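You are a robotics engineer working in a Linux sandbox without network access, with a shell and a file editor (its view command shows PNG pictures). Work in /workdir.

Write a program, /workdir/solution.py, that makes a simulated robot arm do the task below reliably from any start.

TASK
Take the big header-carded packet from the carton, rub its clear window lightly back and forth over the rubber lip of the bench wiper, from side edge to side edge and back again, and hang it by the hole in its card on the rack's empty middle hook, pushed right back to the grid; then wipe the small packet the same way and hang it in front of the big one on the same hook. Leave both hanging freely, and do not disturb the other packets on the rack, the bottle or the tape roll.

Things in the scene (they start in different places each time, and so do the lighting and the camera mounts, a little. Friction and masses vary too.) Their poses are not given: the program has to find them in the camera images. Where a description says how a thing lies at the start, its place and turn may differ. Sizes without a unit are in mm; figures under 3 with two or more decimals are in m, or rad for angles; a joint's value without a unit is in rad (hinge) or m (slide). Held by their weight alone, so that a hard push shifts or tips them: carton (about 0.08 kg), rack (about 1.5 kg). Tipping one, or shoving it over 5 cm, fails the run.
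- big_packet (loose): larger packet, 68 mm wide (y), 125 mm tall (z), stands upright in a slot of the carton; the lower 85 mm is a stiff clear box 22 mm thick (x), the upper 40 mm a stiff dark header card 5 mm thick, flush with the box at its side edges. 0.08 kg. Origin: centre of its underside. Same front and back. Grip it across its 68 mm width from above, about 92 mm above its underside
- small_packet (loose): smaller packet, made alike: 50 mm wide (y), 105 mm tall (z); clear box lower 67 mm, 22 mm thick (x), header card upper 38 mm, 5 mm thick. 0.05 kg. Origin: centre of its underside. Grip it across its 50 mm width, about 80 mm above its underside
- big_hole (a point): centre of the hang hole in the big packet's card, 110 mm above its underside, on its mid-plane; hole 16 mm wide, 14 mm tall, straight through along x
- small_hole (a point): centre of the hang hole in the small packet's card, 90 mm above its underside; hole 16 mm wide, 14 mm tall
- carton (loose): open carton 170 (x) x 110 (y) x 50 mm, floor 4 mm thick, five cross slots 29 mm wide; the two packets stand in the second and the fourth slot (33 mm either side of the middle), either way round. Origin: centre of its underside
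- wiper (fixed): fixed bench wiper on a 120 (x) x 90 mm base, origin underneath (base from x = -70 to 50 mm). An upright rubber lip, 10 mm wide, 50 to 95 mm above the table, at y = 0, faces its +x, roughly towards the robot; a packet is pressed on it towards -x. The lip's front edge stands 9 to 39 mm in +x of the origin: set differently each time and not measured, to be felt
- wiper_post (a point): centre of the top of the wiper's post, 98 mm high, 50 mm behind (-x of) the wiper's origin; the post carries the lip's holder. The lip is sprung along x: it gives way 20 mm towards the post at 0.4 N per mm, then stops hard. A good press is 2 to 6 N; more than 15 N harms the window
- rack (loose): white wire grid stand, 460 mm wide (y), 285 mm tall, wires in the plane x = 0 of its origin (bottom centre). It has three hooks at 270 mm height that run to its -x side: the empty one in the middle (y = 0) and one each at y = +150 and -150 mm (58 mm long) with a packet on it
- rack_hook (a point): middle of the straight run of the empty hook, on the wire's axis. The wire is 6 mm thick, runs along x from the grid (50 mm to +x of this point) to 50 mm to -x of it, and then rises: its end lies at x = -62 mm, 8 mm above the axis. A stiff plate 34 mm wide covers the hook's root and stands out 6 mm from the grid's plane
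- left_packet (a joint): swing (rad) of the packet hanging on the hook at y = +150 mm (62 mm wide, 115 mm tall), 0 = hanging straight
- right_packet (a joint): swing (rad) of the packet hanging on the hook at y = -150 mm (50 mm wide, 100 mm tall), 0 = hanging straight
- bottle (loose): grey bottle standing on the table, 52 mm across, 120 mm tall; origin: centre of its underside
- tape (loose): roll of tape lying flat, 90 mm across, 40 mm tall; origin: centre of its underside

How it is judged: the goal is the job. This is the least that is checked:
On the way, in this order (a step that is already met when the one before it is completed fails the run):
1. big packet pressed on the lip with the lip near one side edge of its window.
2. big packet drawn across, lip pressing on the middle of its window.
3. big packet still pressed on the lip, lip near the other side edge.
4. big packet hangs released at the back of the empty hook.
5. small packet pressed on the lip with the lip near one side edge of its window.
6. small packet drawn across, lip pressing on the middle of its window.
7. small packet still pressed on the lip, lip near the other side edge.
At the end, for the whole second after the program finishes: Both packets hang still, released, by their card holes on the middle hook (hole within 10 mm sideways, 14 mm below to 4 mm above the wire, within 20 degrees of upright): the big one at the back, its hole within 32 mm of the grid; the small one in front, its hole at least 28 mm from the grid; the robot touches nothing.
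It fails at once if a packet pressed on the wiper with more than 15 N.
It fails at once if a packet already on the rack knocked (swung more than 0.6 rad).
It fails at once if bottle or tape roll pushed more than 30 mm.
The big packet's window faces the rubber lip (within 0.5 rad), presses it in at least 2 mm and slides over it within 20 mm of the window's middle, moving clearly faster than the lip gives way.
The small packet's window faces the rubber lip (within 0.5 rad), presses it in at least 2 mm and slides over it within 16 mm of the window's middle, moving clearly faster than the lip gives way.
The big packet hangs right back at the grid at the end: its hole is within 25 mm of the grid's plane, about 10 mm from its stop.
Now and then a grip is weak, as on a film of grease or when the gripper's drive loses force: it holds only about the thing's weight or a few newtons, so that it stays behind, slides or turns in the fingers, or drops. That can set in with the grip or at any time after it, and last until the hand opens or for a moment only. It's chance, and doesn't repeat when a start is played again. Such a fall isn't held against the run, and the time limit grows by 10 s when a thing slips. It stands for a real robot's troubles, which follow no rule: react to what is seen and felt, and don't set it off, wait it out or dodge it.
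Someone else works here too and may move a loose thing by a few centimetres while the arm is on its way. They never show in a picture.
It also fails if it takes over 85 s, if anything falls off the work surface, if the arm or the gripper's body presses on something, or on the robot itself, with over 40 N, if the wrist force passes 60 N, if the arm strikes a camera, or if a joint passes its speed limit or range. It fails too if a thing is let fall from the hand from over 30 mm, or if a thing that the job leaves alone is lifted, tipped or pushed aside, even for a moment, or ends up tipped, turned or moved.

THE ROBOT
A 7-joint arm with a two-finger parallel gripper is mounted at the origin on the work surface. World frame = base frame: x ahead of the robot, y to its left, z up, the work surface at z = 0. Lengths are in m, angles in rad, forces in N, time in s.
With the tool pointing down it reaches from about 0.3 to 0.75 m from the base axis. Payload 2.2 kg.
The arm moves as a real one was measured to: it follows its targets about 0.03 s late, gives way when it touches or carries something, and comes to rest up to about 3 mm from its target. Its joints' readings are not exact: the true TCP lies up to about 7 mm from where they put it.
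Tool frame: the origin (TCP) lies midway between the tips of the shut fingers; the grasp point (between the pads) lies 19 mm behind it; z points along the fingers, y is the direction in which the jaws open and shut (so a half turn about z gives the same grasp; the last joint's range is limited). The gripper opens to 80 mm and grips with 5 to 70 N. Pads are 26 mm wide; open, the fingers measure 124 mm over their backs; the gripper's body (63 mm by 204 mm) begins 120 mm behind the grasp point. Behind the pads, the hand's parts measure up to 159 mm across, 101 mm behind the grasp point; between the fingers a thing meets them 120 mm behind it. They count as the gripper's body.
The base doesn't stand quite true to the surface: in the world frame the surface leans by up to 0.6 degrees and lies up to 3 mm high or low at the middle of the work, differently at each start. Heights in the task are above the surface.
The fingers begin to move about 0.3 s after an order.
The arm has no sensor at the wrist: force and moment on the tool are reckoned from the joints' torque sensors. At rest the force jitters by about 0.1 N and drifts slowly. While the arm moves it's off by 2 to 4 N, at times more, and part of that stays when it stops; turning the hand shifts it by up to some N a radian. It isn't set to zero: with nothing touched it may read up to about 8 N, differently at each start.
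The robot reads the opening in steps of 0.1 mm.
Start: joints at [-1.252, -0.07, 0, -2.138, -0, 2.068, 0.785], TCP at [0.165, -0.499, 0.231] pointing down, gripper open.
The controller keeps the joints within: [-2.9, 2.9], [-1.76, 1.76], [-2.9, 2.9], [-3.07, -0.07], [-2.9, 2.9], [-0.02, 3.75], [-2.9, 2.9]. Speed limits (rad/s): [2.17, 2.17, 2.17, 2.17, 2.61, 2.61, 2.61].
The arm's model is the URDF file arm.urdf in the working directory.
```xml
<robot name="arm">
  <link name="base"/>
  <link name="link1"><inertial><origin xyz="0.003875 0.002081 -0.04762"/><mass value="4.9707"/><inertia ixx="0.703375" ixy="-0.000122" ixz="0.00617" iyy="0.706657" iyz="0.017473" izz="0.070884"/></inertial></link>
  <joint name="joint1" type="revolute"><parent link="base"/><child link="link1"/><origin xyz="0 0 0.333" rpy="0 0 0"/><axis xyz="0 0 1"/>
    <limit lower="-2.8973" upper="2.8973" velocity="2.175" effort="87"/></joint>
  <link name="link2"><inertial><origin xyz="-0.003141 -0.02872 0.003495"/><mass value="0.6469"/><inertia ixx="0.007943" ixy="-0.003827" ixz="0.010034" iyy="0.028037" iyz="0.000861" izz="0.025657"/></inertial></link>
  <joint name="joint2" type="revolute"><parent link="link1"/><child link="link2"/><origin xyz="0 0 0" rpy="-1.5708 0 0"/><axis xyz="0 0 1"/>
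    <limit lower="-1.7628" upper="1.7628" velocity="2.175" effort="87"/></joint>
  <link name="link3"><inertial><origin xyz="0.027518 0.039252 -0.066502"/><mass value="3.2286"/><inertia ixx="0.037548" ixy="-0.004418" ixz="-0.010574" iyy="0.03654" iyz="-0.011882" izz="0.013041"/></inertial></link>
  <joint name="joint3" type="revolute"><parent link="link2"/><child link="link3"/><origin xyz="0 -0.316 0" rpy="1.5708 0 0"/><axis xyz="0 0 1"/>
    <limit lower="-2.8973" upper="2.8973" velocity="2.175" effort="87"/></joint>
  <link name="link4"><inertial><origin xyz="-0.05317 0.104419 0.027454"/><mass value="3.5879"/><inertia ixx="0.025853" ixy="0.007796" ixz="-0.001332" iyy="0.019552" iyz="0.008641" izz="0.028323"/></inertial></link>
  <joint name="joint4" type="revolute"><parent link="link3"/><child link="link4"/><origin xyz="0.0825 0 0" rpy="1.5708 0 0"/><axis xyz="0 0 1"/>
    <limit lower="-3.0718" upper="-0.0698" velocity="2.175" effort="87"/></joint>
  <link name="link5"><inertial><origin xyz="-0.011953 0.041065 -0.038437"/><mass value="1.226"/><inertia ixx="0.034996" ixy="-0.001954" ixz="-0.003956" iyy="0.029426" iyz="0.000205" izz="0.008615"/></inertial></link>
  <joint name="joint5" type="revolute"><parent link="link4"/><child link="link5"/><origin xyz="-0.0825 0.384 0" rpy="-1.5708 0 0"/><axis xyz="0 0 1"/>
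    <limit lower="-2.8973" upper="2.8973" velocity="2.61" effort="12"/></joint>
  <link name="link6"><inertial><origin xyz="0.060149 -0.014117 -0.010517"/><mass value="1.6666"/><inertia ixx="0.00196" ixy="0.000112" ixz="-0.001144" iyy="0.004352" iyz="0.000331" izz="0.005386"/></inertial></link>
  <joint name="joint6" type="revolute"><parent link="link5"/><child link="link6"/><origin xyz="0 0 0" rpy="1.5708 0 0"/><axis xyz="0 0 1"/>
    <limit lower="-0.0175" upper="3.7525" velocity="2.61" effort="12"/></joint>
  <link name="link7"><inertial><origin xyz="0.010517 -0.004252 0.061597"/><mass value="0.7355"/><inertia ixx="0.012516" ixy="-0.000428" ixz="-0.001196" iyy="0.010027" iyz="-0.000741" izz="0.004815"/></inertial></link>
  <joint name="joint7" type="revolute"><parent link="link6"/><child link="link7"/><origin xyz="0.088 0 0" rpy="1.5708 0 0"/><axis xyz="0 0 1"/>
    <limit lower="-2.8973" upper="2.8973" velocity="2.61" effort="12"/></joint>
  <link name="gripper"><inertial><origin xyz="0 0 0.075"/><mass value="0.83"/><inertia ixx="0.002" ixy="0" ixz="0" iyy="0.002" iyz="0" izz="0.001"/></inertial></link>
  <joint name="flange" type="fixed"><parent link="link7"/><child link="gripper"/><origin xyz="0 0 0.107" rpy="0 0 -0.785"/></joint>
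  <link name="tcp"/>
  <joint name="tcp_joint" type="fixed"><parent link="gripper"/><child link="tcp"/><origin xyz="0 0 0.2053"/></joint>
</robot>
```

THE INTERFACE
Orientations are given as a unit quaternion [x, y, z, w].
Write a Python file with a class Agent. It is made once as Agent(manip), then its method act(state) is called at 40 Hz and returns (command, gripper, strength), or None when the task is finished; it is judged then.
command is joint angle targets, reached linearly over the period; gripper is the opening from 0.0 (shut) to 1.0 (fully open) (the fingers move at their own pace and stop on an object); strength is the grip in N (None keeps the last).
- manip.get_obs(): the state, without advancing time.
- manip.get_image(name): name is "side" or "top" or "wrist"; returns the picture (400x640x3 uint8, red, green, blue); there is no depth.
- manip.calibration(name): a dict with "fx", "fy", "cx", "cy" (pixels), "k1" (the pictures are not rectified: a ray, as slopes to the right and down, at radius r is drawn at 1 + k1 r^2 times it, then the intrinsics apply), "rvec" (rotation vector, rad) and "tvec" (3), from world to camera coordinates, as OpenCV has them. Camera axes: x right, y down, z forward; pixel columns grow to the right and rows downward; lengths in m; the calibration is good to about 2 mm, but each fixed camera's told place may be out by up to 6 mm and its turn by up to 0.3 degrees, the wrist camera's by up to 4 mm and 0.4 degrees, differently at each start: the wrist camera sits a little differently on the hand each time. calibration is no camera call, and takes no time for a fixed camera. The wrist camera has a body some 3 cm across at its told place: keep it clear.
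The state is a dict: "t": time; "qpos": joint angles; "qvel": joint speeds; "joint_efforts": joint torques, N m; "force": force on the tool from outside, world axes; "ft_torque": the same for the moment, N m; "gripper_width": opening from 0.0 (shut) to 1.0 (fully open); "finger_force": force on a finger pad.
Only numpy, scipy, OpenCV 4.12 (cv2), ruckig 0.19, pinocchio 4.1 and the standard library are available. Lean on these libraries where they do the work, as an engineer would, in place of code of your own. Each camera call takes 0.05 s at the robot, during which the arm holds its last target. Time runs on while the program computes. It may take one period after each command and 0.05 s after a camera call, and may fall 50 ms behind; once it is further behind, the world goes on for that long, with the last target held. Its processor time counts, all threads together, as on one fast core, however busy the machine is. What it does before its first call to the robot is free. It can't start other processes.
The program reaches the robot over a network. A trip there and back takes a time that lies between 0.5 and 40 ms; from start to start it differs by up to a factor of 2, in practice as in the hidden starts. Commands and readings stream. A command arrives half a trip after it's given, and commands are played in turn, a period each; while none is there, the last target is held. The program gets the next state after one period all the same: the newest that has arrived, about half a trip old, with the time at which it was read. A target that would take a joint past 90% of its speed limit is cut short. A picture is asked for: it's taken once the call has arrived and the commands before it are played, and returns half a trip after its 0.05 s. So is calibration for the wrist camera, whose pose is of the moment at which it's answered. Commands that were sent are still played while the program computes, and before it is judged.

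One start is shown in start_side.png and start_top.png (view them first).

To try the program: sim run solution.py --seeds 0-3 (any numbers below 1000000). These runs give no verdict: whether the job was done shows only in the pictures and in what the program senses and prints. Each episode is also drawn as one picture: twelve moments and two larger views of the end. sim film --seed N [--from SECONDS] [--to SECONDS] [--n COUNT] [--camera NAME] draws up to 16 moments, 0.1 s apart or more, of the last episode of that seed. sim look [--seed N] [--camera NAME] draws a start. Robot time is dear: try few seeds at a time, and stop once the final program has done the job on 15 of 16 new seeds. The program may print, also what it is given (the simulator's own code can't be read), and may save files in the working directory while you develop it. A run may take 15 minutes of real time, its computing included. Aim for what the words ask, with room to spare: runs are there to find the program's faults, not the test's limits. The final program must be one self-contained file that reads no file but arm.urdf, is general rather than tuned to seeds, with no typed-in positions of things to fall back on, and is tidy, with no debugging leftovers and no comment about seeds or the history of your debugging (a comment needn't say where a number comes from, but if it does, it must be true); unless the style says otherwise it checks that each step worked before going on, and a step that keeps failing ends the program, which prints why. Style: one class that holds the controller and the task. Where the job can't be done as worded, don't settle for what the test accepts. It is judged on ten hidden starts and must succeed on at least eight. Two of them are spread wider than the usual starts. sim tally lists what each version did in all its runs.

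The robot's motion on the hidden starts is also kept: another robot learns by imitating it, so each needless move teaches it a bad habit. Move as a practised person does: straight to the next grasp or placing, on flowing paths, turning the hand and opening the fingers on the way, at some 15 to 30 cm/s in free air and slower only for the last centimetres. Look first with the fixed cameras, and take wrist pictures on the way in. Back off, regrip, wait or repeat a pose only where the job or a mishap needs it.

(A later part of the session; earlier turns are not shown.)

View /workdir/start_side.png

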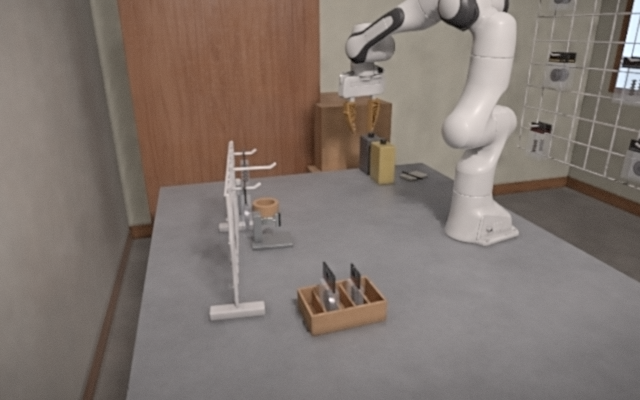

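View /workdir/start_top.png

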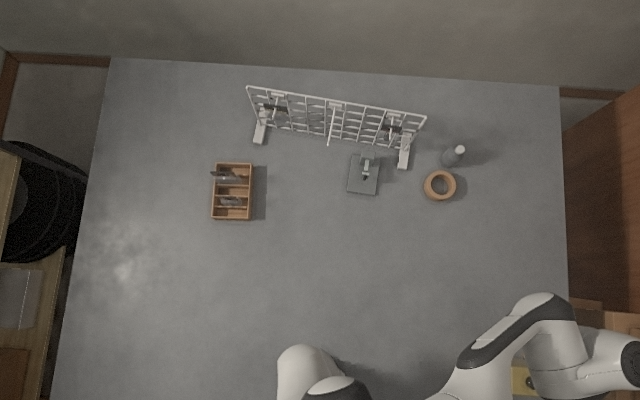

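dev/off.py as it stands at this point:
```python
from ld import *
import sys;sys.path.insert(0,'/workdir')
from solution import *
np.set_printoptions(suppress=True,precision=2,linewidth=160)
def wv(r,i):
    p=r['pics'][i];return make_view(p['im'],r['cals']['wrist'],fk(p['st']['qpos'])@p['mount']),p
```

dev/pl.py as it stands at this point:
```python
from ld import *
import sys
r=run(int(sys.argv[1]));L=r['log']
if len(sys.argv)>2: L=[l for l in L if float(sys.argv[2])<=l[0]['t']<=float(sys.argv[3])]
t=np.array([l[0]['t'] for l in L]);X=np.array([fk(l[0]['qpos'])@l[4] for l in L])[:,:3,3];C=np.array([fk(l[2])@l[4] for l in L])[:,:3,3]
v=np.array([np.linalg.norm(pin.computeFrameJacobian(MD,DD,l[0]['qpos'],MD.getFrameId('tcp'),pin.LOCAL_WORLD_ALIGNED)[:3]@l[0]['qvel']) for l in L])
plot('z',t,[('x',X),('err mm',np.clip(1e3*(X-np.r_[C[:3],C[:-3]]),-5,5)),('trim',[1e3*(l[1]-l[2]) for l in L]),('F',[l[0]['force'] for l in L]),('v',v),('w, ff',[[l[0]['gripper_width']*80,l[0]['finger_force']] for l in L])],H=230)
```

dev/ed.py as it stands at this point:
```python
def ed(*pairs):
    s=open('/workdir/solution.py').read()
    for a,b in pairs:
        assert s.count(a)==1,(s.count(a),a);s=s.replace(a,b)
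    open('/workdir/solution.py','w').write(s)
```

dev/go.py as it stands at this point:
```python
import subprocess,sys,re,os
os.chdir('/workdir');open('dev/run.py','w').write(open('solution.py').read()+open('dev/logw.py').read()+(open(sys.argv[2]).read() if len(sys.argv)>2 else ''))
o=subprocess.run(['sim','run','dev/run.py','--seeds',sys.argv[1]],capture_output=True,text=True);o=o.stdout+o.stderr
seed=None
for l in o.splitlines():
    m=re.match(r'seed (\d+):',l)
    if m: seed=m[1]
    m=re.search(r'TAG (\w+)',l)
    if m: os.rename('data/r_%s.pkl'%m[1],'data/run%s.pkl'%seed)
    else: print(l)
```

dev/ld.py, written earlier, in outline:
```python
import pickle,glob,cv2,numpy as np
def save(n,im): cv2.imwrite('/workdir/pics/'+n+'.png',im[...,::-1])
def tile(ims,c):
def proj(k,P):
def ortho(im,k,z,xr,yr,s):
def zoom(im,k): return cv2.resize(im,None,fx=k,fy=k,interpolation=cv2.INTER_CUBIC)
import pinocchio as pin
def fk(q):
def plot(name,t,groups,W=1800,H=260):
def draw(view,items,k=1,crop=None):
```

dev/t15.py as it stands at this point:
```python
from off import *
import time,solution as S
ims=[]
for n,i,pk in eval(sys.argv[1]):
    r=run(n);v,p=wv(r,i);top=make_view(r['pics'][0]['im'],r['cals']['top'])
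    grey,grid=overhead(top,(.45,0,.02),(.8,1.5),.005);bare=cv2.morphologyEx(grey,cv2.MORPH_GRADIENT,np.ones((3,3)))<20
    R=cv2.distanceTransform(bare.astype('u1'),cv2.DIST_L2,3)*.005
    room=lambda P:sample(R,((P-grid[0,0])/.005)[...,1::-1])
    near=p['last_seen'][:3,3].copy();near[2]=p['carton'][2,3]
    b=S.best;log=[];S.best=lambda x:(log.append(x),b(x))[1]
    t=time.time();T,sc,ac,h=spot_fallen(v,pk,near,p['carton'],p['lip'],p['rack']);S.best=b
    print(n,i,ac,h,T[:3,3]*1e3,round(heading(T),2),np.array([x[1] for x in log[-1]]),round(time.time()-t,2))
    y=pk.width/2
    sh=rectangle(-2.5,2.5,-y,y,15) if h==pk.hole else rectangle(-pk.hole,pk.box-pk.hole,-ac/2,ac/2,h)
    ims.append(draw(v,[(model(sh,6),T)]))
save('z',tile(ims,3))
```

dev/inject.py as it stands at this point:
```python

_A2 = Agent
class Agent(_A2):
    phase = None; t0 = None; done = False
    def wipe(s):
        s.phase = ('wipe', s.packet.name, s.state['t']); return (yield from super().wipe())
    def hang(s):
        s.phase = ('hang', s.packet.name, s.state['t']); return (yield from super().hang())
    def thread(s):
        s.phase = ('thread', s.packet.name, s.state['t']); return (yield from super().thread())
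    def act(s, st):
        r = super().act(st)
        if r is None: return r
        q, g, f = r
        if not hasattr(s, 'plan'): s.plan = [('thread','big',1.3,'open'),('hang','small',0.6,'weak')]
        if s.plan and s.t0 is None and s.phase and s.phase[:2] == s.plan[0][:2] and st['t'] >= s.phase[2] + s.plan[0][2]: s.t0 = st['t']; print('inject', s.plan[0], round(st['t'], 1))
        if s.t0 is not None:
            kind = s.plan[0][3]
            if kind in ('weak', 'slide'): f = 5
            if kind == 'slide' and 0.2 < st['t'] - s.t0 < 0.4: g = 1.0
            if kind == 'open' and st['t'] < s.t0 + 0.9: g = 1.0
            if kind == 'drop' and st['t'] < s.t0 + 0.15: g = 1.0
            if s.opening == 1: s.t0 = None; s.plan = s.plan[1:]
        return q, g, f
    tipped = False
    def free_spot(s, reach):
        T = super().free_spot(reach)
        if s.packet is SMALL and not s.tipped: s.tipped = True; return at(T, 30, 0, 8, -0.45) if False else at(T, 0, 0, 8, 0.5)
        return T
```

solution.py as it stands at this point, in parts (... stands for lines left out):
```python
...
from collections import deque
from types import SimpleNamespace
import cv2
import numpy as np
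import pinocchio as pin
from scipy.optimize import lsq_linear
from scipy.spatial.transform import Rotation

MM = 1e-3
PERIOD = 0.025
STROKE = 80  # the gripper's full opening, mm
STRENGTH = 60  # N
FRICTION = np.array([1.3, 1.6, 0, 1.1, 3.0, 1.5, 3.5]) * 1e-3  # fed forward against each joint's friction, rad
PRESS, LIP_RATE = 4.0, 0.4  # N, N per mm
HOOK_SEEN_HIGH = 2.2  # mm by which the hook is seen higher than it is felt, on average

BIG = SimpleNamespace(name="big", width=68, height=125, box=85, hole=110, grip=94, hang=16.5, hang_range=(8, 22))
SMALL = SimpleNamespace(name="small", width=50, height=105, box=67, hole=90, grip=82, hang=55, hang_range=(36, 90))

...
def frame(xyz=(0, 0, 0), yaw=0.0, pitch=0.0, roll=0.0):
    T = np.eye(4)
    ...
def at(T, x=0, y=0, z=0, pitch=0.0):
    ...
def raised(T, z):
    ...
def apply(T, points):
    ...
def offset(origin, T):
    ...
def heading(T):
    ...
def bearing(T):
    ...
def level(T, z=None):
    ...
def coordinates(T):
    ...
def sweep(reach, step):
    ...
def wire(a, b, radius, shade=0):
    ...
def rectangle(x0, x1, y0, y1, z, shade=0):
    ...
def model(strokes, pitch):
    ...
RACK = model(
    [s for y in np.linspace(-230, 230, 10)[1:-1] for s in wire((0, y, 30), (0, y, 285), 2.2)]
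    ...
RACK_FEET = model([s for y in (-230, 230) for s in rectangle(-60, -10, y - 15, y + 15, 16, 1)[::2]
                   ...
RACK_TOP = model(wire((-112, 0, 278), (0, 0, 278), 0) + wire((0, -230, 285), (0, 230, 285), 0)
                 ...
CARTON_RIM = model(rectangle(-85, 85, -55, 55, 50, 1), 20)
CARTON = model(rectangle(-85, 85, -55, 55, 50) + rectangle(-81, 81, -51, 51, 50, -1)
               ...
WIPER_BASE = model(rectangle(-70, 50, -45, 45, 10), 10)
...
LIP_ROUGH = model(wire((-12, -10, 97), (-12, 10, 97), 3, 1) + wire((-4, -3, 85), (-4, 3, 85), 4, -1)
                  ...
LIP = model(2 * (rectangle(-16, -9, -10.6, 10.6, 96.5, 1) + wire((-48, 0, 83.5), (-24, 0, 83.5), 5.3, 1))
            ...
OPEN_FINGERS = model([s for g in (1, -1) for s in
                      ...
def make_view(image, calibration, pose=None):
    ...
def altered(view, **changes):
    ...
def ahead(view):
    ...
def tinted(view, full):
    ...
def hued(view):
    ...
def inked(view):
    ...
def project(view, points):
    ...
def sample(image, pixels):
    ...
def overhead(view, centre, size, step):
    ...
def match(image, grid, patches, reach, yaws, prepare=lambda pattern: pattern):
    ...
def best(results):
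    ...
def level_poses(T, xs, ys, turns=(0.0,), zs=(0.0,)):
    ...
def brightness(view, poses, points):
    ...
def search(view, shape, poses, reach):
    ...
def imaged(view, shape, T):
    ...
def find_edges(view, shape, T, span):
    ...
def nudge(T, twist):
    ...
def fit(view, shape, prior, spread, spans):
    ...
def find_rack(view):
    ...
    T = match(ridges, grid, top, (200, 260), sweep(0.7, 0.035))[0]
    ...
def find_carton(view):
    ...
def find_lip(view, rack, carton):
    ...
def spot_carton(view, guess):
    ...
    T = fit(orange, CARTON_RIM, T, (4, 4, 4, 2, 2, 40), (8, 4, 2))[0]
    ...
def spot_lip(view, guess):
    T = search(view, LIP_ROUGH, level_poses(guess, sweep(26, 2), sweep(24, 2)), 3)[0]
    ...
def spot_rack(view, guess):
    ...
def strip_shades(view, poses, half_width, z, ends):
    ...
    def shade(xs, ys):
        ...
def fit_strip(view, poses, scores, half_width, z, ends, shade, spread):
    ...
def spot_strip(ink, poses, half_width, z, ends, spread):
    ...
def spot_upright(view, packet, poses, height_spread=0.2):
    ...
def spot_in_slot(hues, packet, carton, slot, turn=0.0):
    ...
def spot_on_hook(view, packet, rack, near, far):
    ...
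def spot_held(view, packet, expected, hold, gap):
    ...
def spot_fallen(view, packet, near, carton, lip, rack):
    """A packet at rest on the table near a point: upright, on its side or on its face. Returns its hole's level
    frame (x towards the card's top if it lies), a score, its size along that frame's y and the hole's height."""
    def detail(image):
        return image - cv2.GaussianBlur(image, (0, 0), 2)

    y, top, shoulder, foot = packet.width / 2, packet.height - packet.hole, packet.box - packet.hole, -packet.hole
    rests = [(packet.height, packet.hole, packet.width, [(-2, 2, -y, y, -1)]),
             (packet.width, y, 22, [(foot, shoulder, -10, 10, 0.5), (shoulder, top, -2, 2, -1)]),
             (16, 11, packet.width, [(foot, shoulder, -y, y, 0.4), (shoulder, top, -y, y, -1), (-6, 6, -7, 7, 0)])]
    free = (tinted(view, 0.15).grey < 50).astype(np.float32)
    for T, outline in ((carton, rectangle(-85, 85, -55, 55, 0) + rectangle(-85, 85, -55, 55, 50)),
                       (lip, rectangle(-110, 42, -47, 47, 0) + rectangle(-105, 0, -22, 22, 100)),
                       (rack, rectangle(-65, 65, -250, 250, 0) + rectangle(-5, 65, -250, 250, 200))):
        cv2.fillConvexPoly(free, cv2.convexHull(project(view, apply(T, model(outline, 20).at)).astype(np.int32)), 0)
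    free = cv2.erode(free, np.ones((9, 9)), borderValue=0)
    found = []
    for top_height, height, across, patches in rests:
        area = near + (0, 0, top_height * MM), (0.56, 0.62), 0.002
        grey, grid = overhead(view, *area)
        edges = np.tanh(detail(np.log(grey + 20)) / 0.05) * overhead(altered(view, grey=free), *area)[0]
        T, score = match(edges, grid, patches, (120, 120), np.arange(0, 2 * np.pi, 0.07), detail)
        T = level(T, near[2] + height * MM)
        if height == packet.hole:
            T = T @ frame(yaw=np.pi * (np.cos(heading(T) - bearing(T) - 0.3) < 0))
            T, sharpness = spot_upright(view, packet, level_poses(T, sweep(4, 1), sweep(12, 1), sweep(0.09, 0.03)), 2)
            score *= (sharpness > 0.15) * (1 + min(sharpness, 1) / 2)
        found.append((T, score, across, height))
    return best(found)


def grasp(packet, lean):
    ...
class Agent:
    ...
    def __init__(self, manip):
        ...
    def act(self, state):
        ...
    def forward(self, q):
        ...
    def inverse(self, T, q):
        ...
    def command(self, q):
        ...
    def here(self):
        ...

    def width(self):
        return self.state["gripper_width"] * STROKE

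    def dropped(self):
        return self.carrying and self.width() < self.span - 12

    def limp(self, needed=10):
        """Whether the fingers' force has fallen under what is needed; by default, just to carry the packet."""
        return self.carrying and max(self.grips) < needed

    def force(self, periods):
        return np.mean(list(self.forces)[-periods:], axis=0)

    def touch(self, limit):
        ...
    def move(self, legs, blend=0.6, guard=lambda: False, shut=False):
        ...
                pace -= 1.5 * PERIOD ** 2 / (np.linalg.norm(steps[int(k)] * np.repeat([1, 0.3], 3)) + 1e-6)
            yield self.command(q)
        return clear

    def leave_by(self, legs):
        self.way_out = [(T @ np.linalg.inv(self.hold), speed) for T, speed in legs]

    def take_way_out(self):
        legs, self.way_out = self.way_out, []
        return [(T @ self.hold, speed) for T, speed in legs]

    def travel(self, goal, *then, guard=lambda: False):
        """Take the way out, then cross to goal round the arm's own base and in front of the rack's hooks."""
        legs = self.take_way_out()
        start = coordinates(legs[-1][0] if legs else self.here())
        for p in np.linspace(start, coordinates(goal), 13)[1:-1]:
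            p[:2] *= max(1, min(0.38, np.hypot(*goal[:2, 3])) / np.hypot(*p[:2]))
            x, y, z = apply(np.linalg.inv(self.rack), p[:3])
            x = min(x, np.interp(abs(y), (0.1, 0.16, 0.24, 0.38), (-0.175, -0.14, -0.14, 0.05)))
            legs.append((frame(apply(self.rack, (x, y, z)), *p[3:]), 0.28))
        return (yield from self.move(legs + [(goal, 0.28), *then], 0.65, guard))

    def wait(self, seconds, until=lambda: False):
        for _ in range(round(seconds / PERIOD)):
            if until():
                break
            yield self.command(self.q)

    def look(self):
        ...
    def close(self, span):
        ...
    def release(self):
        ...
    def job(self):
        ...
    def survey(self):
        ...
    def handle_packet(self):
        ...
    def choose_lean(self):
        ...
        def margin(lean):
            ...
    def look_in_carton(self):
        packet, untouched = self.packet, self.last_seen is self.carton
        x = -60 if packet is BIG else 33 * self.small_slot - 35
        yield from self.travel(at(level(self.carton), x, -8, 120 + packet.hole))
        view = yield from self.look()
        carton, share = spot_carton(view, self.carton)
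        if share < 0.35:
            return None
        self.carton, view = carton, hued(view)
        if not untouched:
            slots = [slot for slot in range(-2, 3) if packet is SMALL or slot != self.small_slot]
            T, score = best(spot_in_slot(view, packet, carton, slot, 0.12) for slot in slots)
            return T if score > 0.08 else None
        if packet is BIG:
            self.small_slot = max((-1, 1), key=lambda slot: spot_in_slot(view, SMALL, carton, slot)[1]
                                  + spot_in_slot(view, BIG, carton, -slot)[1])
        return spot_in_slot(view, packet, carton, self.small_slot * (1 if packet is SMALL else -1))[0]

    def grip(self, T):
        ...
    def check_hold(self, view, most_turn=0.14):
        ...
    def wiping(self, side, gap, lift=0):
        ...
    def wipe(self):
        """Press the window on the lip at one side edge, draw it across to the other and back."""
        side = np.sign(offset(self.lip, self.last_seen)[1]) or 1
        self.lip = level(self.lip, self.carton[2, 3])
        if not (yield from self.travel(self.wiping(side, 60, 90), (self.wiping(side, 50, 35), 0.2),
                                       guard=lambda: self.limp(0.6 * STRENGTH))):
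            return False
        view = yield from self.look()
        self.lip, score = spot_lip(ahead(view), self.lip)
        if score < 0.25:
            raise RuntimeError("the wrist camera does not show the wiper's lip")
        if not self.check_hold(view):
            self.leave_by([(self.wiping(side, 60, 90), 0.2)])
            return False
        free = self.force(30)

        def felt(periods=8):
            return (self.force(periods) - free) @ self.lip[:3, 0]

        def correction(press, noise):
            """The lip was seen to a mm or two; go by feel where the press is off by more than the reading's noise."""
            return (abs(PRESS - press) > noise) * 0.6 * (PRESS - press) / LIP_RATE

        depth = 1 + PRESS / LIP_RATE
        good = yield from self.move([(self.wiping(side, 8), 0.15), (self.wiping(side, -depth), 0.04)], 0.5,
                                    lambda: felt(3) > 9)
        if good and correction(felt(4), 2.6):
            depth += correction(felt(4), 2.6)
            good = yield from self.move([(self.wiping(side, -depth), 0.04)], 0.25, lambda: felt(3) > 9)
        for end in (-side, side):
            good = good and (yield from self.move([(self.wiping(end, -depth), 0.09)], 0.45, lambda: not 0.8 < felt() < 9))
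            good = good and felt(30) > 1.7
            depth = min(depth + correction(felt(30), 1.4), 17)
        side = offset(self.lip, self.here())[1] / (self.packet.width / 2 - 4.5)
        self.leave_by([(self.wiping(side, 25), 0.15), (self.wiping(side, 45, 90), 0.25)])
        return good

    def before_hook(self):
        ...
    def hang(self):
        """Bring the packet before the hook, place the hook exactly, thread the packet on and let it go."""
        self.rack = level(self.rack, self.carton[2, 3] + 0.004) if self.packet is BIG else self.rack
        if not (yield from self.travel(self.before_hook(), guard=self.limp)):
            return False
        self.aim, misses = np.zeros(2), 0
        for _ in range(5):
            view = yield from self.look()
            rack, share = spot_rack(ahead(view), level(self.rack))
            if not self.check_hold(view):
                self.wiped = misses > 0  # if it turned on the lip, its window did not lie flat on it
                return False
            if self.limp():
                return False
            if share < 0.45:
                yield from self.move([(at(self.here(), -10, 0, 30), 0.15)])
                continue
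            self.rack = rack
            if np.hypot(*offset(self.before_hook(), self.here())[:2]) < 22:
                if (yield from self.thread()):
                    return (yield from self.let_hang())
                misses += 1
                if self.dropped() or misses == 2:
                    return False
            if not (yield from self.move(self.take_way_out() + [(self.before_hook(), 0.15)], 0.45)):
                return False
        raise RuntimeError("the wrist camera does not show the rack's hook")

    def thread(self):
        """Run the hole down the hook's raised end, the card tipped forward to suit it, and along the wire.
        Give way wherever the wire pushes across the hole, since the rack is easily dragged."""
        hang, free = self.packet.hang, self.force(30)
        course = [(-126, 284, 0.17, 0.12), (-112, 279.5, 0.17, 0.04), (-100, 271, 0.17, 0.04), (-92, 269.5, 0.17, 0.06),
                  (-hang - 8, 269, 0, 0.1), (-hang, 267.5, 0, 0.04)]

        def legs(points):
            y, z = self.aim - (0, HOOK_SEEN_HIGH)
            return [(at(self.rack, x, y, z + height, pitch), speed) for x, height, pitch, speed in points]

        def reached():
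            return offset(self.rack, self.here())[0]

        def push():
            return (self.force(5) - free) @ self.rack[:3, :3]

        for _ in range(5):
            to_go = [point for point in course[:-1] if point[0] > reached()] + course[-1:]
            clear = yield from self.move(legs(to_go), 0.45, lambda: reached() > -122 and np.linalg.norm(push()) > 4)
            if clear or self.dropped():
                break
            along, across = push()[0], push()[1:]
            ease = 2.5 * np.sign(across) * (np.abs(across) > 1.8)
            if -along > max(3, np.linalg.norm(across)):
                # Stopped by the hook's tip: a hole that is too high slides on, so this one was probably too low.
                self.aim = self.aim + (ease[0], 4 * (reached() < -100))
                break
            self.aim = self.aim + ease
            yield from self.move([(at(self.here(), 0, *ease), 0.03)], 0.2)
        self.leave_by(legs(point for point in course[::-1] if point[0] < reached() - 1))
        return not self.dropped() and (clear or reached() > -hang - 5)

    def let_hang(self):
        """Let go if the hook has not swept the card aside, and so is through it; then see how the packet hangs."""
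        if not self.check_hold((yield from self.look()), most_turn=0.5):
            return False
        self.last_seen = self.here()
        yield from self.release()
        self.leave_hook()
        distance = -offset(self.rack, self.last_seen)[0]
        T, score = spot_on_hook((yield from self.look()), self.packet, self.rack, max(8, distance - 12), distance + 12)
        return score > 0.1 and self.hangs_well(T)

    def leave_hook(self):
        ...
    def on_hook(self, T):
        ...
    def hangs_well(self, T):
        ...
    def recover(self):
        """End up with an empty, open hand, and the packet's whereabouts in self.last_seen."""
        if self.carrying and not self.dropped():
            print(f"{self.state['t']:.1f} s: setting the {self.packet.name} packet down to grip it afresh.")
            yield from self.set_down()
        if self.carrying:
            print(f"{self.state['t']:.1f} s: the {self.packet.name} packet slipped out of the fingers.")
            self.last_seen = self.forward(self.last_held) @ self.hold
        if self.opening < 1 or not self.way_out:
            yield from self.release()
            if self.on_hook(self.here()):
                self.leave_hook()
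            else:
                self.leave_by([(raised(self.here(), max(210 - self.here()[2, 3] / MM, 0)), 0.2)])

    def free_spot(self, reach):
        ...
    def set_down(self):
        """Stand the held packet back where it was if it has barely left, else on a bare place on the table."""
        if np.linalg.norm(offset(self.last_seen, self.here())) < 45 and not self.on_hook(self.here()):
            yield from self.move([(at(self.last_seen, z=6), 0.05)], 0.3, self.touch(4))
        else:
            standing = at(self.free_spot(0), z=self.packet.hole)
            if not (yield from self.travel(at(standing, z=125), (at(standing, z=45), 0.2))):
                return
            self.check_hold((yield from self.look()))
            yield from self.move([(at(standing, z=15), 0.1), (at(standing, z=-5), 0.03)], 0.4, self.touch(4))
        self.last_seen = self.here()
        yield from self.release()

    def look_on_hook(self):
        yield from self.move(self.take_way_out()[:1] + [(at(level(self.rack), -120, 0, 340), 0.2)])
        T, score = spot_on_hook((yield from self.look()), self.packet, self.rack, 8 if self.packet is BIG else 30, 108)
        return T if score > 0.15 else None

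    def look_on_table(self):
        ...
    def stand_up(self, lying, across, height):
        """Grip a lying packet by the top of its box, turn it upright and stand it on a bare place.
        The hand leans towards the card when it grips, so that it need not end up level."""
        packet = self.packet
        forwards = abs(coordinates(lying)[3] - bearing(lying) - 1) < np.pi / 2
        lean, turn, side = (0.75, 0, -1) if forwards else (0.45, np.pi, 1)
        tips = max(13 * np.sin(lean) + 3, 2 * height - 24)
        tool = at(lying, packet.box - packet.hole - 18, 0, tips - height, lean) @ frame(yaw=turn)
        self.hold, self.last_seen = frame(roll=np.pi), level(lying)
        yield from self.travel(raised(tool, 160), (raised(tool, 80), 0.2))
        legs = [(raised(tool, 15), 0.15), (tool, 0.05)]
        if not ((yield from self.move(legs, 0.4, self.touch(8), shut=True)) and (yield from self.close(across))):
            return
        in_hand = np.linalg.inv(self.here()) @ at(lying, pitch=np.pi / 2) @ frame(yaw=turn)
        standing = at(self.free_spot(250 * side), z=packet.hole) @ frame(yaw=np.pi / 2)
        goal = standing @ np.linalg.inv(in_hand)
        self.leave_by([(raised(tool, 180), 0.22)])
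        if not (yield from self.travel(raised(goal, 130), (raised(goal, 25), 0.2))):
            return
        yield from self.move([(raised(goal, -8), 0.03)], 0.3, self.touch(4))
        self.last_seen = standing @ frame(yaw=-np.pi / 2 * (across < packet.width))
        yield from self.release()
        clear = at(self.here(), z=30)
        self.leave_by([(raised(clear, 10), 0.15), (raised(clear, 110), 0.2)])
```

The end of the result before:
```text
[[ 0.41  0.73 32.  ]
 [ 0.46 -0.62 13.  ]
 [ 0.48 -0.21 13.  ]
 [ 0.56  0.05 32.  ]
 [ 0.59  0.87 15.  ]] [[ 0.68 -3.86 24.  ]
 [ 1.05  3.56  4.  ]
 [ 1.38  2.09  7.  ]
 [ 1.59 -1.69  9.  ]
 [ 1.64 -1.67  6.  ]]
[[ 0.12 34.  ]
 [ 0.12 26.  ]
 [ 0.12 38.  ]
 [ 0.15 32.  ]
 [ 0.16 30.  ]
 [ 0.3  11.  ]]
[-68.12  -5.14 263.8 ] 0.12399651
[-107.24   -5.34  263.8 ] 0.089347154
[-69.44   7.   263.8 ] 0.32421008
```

```bash
cd /workdir/dev; cat > t23.py <<'E'
from off import *
r=run(42);ims=[]
for i in (8,9,10):
    v,p=wv(r,i);T,g=spot_on_hook(v,BIG,p['rack'],8,108);c=project(v,at(p['rack'],-70,0,278)[:3,3])
    ims+=[draw(v,[(model(rectangle(-2.5,2.5,-34,34,15),6),T),(RACK,p['rack'])],3,(c,100))]
save('a',tile(ims,3))
E
python3 t23.py; python3 pl.py 42 6 28
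```

View /workdir/pics/a.png

View /workdir/pics/z.png

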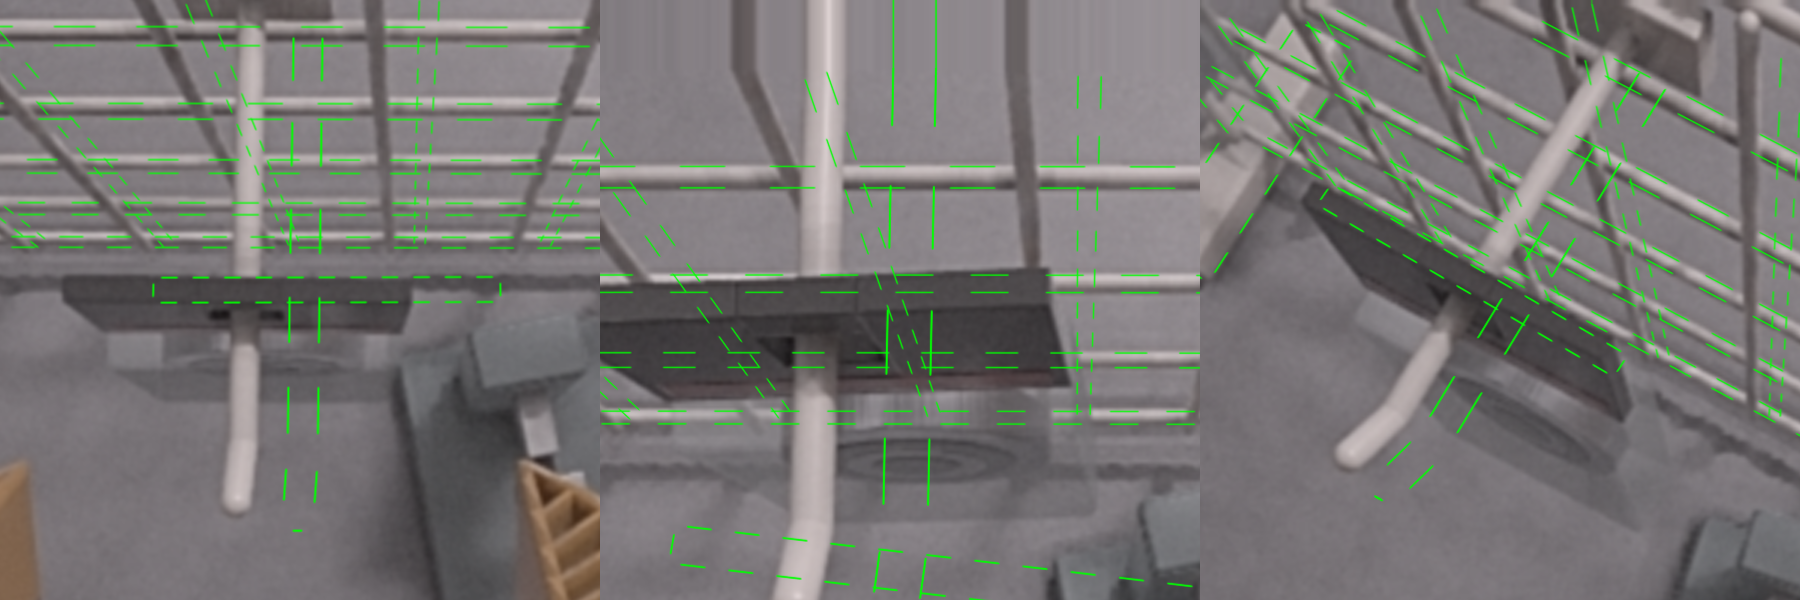

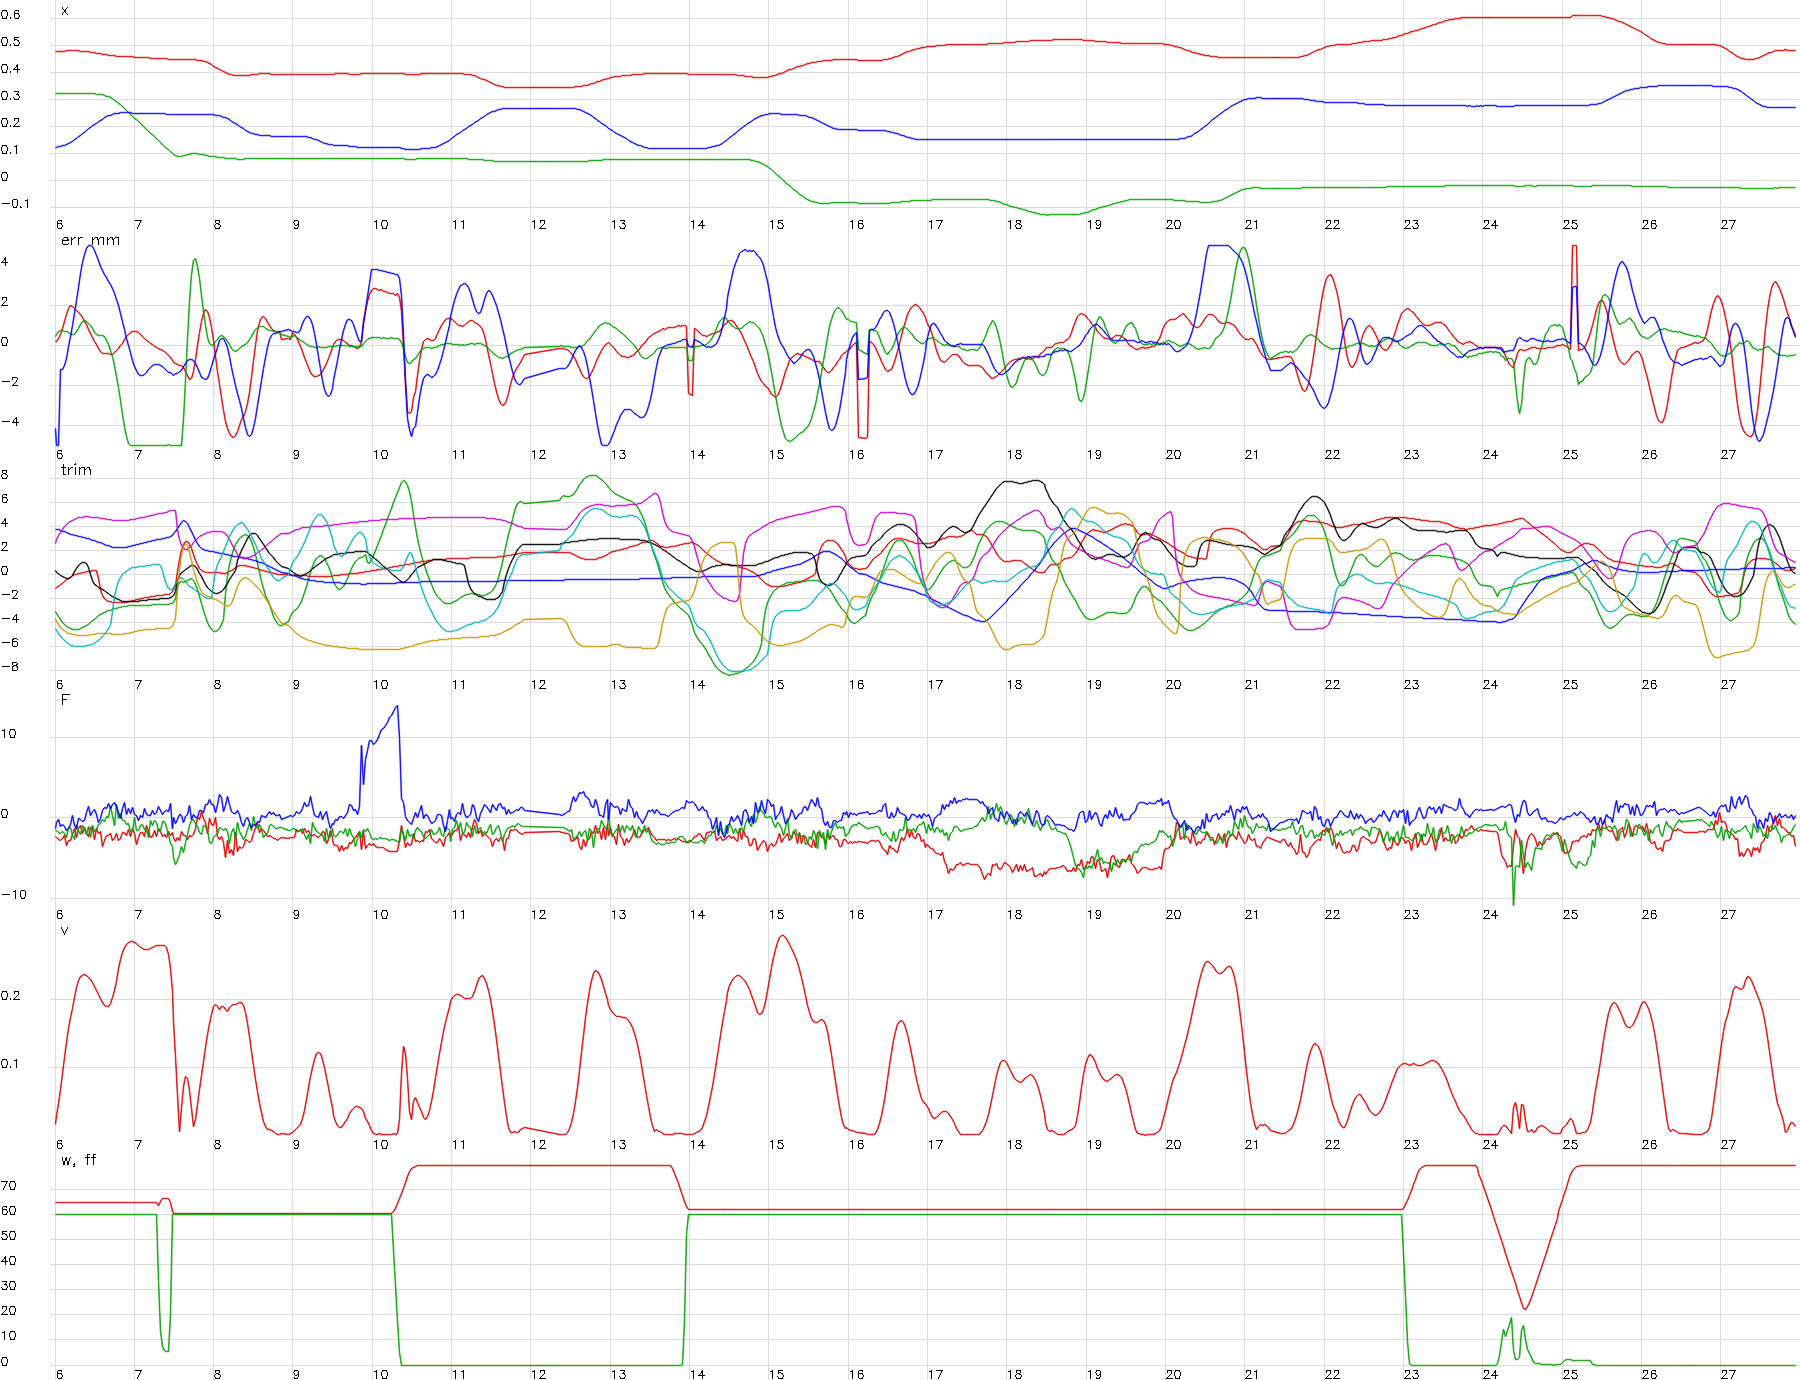

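```bash
cd /workdir/dev; cat > e17.py <<'E'
from ed import ed
s=open('/workdir/solution.py').read()
ed(('''        T, score = spot_on_hook((yield from self.look()), self.packet, self.rack, 8 if self.packet is BIG else 30, 108)
        return T if score > 0.15 else None
''','''        view = yield from self.look()
        rack, share = spot_rack(ahead(view), level(self.rack))
        self.rack = rack if share > 0.45 else self.rack
        T, score = spot_on_hook(view, self.packet, self.rack, 8 if self.packet is BIG else 30, 108)
        return T if score > 0.2 else None
'''),
('return score > 0.1 and self.hangs_well(T)','return score > 0.15 and self.hangs_well(T)'),
('''    def wait(self, seconds''','''    def carry(self, needed, goal, *then):
        """Travel with the packet. If the fingers' force falls under needed, stop; go on only if it is back by then."""
        for _ in range(2):
            if (yield from self.travel(goal, *then, guard=lambda: self.limp(needed))):
                return True
            self.leave_upwards(130 + self.packet.hole)
            if self.dropped() or self.limp(needed):
                break
        return False

    def touch_down(self, legs):
        """Lower the packet until it stands, and take the load off it."""
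        if not (yield from self.move(legs, 0.35, self.touch(4))):
            yield from self.move([(self.forward(self.state["qpos"]) @ self.hold, 0.04)], 0.15)

    def wait(self, seconds'''),
('''    def take_way_out(self):''','''    def leave_upwards(self, z):
        self.leave_by([(raised(self.here(), max(0, z - self.here()[2, 3] / MM)), 0.2)])

    def take_way_out(self):'''),
('''self.leave_by([(raised(self.here(), max(210 - self.here()[2, 3] / MM, 0)), 0.2)])''','self.leave_upwards(210)'),
('''    def limp(self, needed=10):
        """Whether the fingers' force has fallen under what is needed; by default, just to carry the packet."""
''','''    def limp(self, needed):
'''),
('if self.limp():','if self.limp(TO_CARRY):'),
('''STRENGTH = 60  # N
''','''STRENGTH, TO_WIPE, TO_CARRY = 60, 36, 10  # finger force: as ordered, and the least to go on with, N
'''),
('''self.travel(self.wiping(side, 60, 90), (self.wiping(side, 50, 35), 0.2),
                                       guard=lambda: self.limp(0.6 * STRENGTH))):''','''self.carry(TO_WIPE, self.wiping(side, 60, 90), (self.wiping(side, 50, 35), 0.2))):'''),
('self.travel(self.before_hook(), guard=self.limp)','self.carry(TO_CARRY, self.before_hook())'),
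('self.move([(at(self.last_seen, z=6), 0.05)], 0.3, self.touch(4))','self.touch_down([(at(self.last_seen, z=6), 0.05)])'),
('self.move([(at(standing, z=15), 0.1), (at(standing, z=-5), 0.03)], 0.4, self.touch(4))','self.touch_down([(at(standing, z=15), 0.1), (at(standing, z=-8), 0.025)])'),
('self.move([(raised(goal, -8), 0.03)], 0.3, self.touch(4))','self.touch_down([(raised(goal, -10), 0.03)])'),
('''        hang, free = self.packet.hang, self.force(30)
''','''        fingertips = apply(np.linalg.inv(self.hold), (13 * MM, 0, 0))[0] / MM
        hang, free = self.packet.hang + np.clip(fingertips - 14.5, 0, 4), self.force(30)
'''))
E
python3 e17.py; python3 go.py 42 dev/inject.py; python3 -c "
from ld import *
P=run(42)['pics'];print([round(p['st']['t'],1) for p in P])
save('a',tile([p['im'] for p in P[5:]],3))"
```

View /workdir/pics/a.png

```text
seed 42: ran (44.06 s, 1.07 s of it while the program computed)
  peaks (forces smoothed over 0.04 s; joint_speed as a share of its limit): {'wrist_N': 6.15, 'joint_speed': 0.57}
  printed:
    inject ('thread', 'big', 1.3, 'open') 15.4
    16.8 s: setting the big packet down to grip it afresh.
    17.0 s: the big packet slipped out of the fingers.
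    inject ('hang', 'small', 0.6, 'weak') 33.9
    34.1 s: setting the small packet down to grip it afresh.
    Stopped: the small packet is nowhere to be seen.
    
    big lean 0.41 | 4.1 carton [1.2 2.5 8.7] 0.71 | 4.1 in_slot [413. 312. 103.] 0.77 | 4.1 in_slot [478. 321. 123.] 0.58 | 4.1 in_slot [478. 321. 123.] 0.58 | 8.9 lip [ 3.3 1.2 -0.5] 0.83 | 8.9 held [-0.7 0.1 -0.7] 0.88 | wipe True 4.3 N depth 11.0 | 14.1 rack [-0.5 1.1 -1.8] 0.79 | 14.1 held [ 0.  0.1 -0.8] 0.76 | thread True [-2.3 0.3 -0.5] | 16.8 held [ 6.1 -0.1 -38. ] 0.12 | 
    big lean 0.41 | 19.3 rack [ 0.6 -1.3 -0.1] 0.75 | 19.3 on_hook [-74.5 -0. 263.8] 1.03 | thread True [-3.9 0.3 -1. ] | 21.9 held [ 0.1 -0.2 0.2] 1.29 | 22.6 on_hook [-14.3 -1.3 263.8] 0.75 | 
    small lean 0.41 | 25.4 carton [ 0. -0.2 0.4] 0.75 | 25.4 in_slot [413. 309. 103.] 0.90 | 30.1 lip [ 0.4 0.2 -0. ] 0.84 | 30.1 held [-1.  0.3 -4.9] 1.02 | wipe True 3.7 N depth 11.0 | 36.3 held [ 0.1 0.2 -4. ] 1.15 | 
    small lean 0.41 | 40.5 upright [421. 60. 99.] 0.02 | 40.5 fallen [487. 52. 20.] 6.61 | 42.4 upright [421. 51. 99.] 0.02 | 42.4 fallen [493. 50. 20.] 6.20
    weak [15.8, 33.9]
seed 42 drawn, picture: /workdir/pics/film_110_42.png
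1 run
[0.1, 0.1, 4.1, 8.9, 14.1, 16.8, 19.3, 21.9, 22.6, 25.4, 30.1, 36.3, 40.5, 42.4]
```

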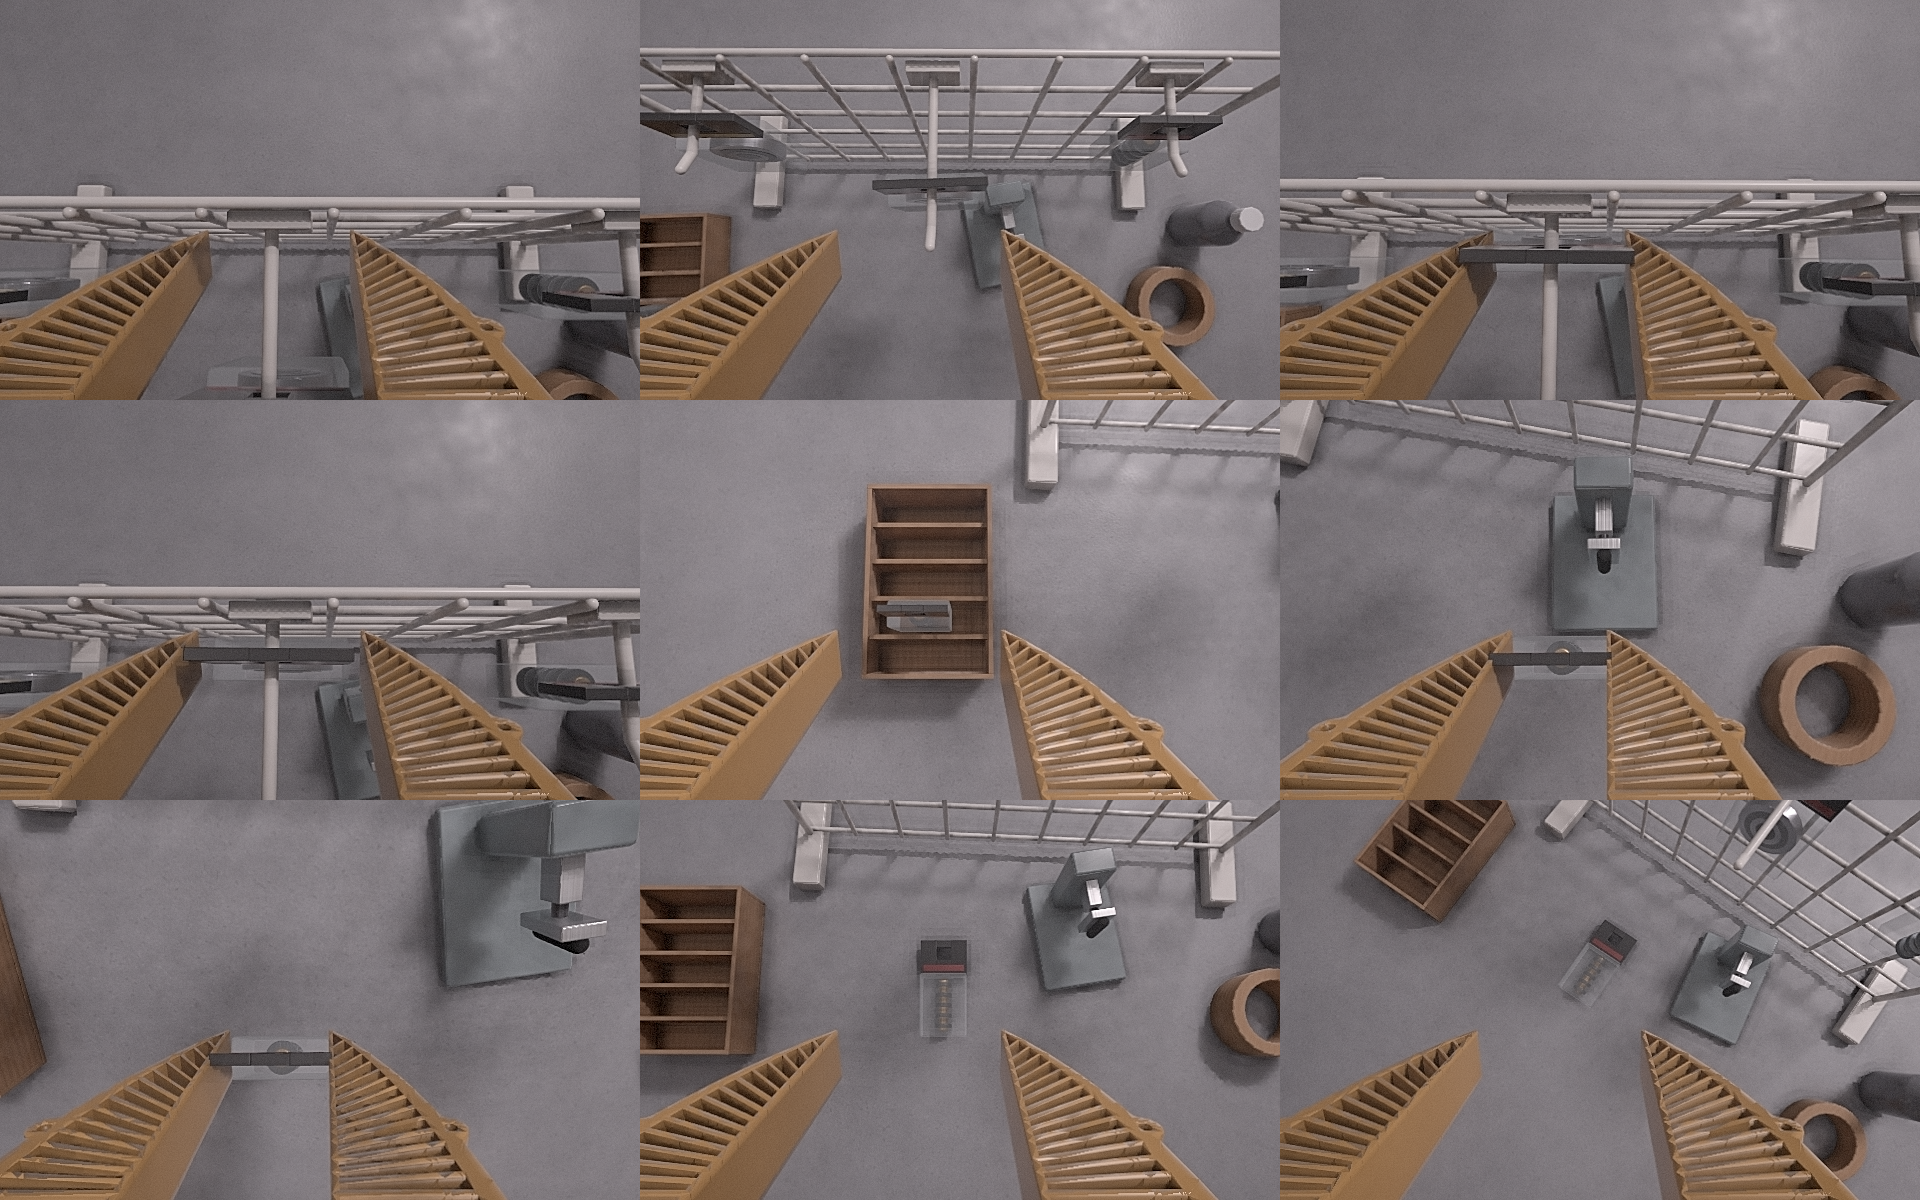

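```bash
cd /workdir/dev; cat > e18.py <<'E'
from ed import ed
ed((', (shoulder, top, -y, y, -1), (-6, 6, -7, 7, 0)])]',', (shoulder, top, -y, y, -1)])]'),
('''    free = (tinted(view, 0.15).grey < 50).astype(np.float32)
''','''    free = cv2.morphologyEx((tinted(view, 0.15).grey < 50).astype(np.float32), cv2.MORPH_CLOSE, np.ones((13, 13)))
'''),
('''        lean, turn, side = (0.75, 0, -1) if forwards else (0.45, np.pi, 1)
        tips = max(13 * np.sin(lean) + 3, 2 * height - 24)
        tool = at(lying, packet.box - packet.hole - 18, 0, tips - height, lean) @ frame(yaw=turn)
''','''        most_lean, turn, side = (0.75, 0, -1) if forwards else (0.45, np.pi, 1)
        for lean in (most_lean, 0.3):
            tips = max(13 * np.sin(lean) + 3, 2 * height - 24)
            tool = at(lying, packet.box - packet.hole - 18, 0, tips - height, lean) @ frame(yaw=turn)
            if all(self.in_front(at(tool, 0, y, 230)[:3, 3]) >= -0.02 for y in (-100, 0, 100)):
                break
        else:
            raise RuntimeError(f"the {packet.name} packet lies too close to the rack to be picked up")
'''),
('''    def travel(self, goal''','''    def in_front(self, point):
        """How far a point lies in front of the space that is kept clear round the rack's hooks."""
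        x, y, _ = apply(np.linalg.inv(self.rack), point)
        return np.interp(abs(y), (0.1, 0.16, 0.24, 0.38), (-0.175, -0.14, -0.14, 0.05)) - x

    def travel(self, goal'''),
('''            x, y, z = apply(np.linalg.inv(self.rack), p[:3])
            x = min(x, np.interp(abs(y), (0.1, 0.16, 0.24, 0.38), (-0.175, -0.14, -0.14, 0.05)))
            legs.append((frame(apply(self.rack, (x, y, z)), *p[3:]), 0.28))
''','''            p[:3] += min(0, self.in_front(p[:3])) * self.rack[:3, 0]
            legs.append((frame(p[:3], *p[3:]), 0.28))
'''))
E
python3 e18.py; python3 t15.py "[(n,i,BIG) for n in (25,) for i in (3,4)]+[(42,12,SMALL),(42,13,SMALL),(26,13,SMALL),(26,14,SMALL),(27,2,SMALL),(27,5,BIG),(42,9,BIG)]"
sed -i "s/\[('thread','big',1.3,'open'),/[/; s/at(T, 0, 0, 8, 0.5)/at(T, 70, 0, 8, -0.45)/; s/packet is SMALL and not/packet is BIG and not/; s/('hang','small',0.6,'weak')/('wipe','big',1.0,'weak')/" inject.py; python3 go.py 43 dev/inject.py
```

```text
25 3 22 34.0 [ 502.76 -200.79   38.51] 1.54 [0.   9.93 6.71] 0.34
25 4 22 34.0 [ 484.76 -274.79   38.51] -1.59 [0.   6.6  5.71] 0.32
42 12 50 11 [497.12  51.86  20.06] 0.14 [0.   5.44 9.34] 0.32
42 13 50 11 [497.12  47.86  20.06] 0.07 [ 0.    5.27 10.6 ] 0.35
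26 13 50 90 [ 386.36 -117.55   89.44] -0.3 [14.55  9.81  5.71] 0.36
26 14 22 25.0 [ 326.   -203.98   23.88] -1.94 [0.   9.18 5.84] 0.35
27 2 50 11 [261.29 392.5   11.01] 1.19 [0.   3.64 3.76] 0.36
27 5 68 110 [306.99 251.84 117.04] 0.7 [17.94  9.75  7.33] 0.37
42 9 68 110 [538.47 245.41 119.14] 1.64 [7.39 5.57 6.1 ] 0.37
seed 43: ran (8.12 s, 0.19 s of it while the program computed)
  peaks (forces smoothed over 0.04 s; joint_speed as a share of its limit): {'wrist_N': 3.51, 'joint_speed': 0.69}
  printed:
    inject ('wipe', 'big', 1.0, 'weak') 4.7
    5.0 s: setting the big packet down to grip it afresh.
    Stopped: the arm cannot reach where it has to go.
    
    big lean 0.26 | 2.2 carton [ 5.8 -6.1 6.7] 0.85 | 2.2 in_slot [ 439. -304. 101.] 0.55 | 2.2 in_slot [ 509. -297. 101.] 0.76 | 2.2 in_slot [ 441. -294. 121.] 1.00 | 2.2 in_slot [ 441. -294. 121.] 1.00 | wipe False 0.0 N depth -57.9
    weak [4.7]
seed 43 drawn, picture: /workdir/pics/film_111_43.png
1 run
```

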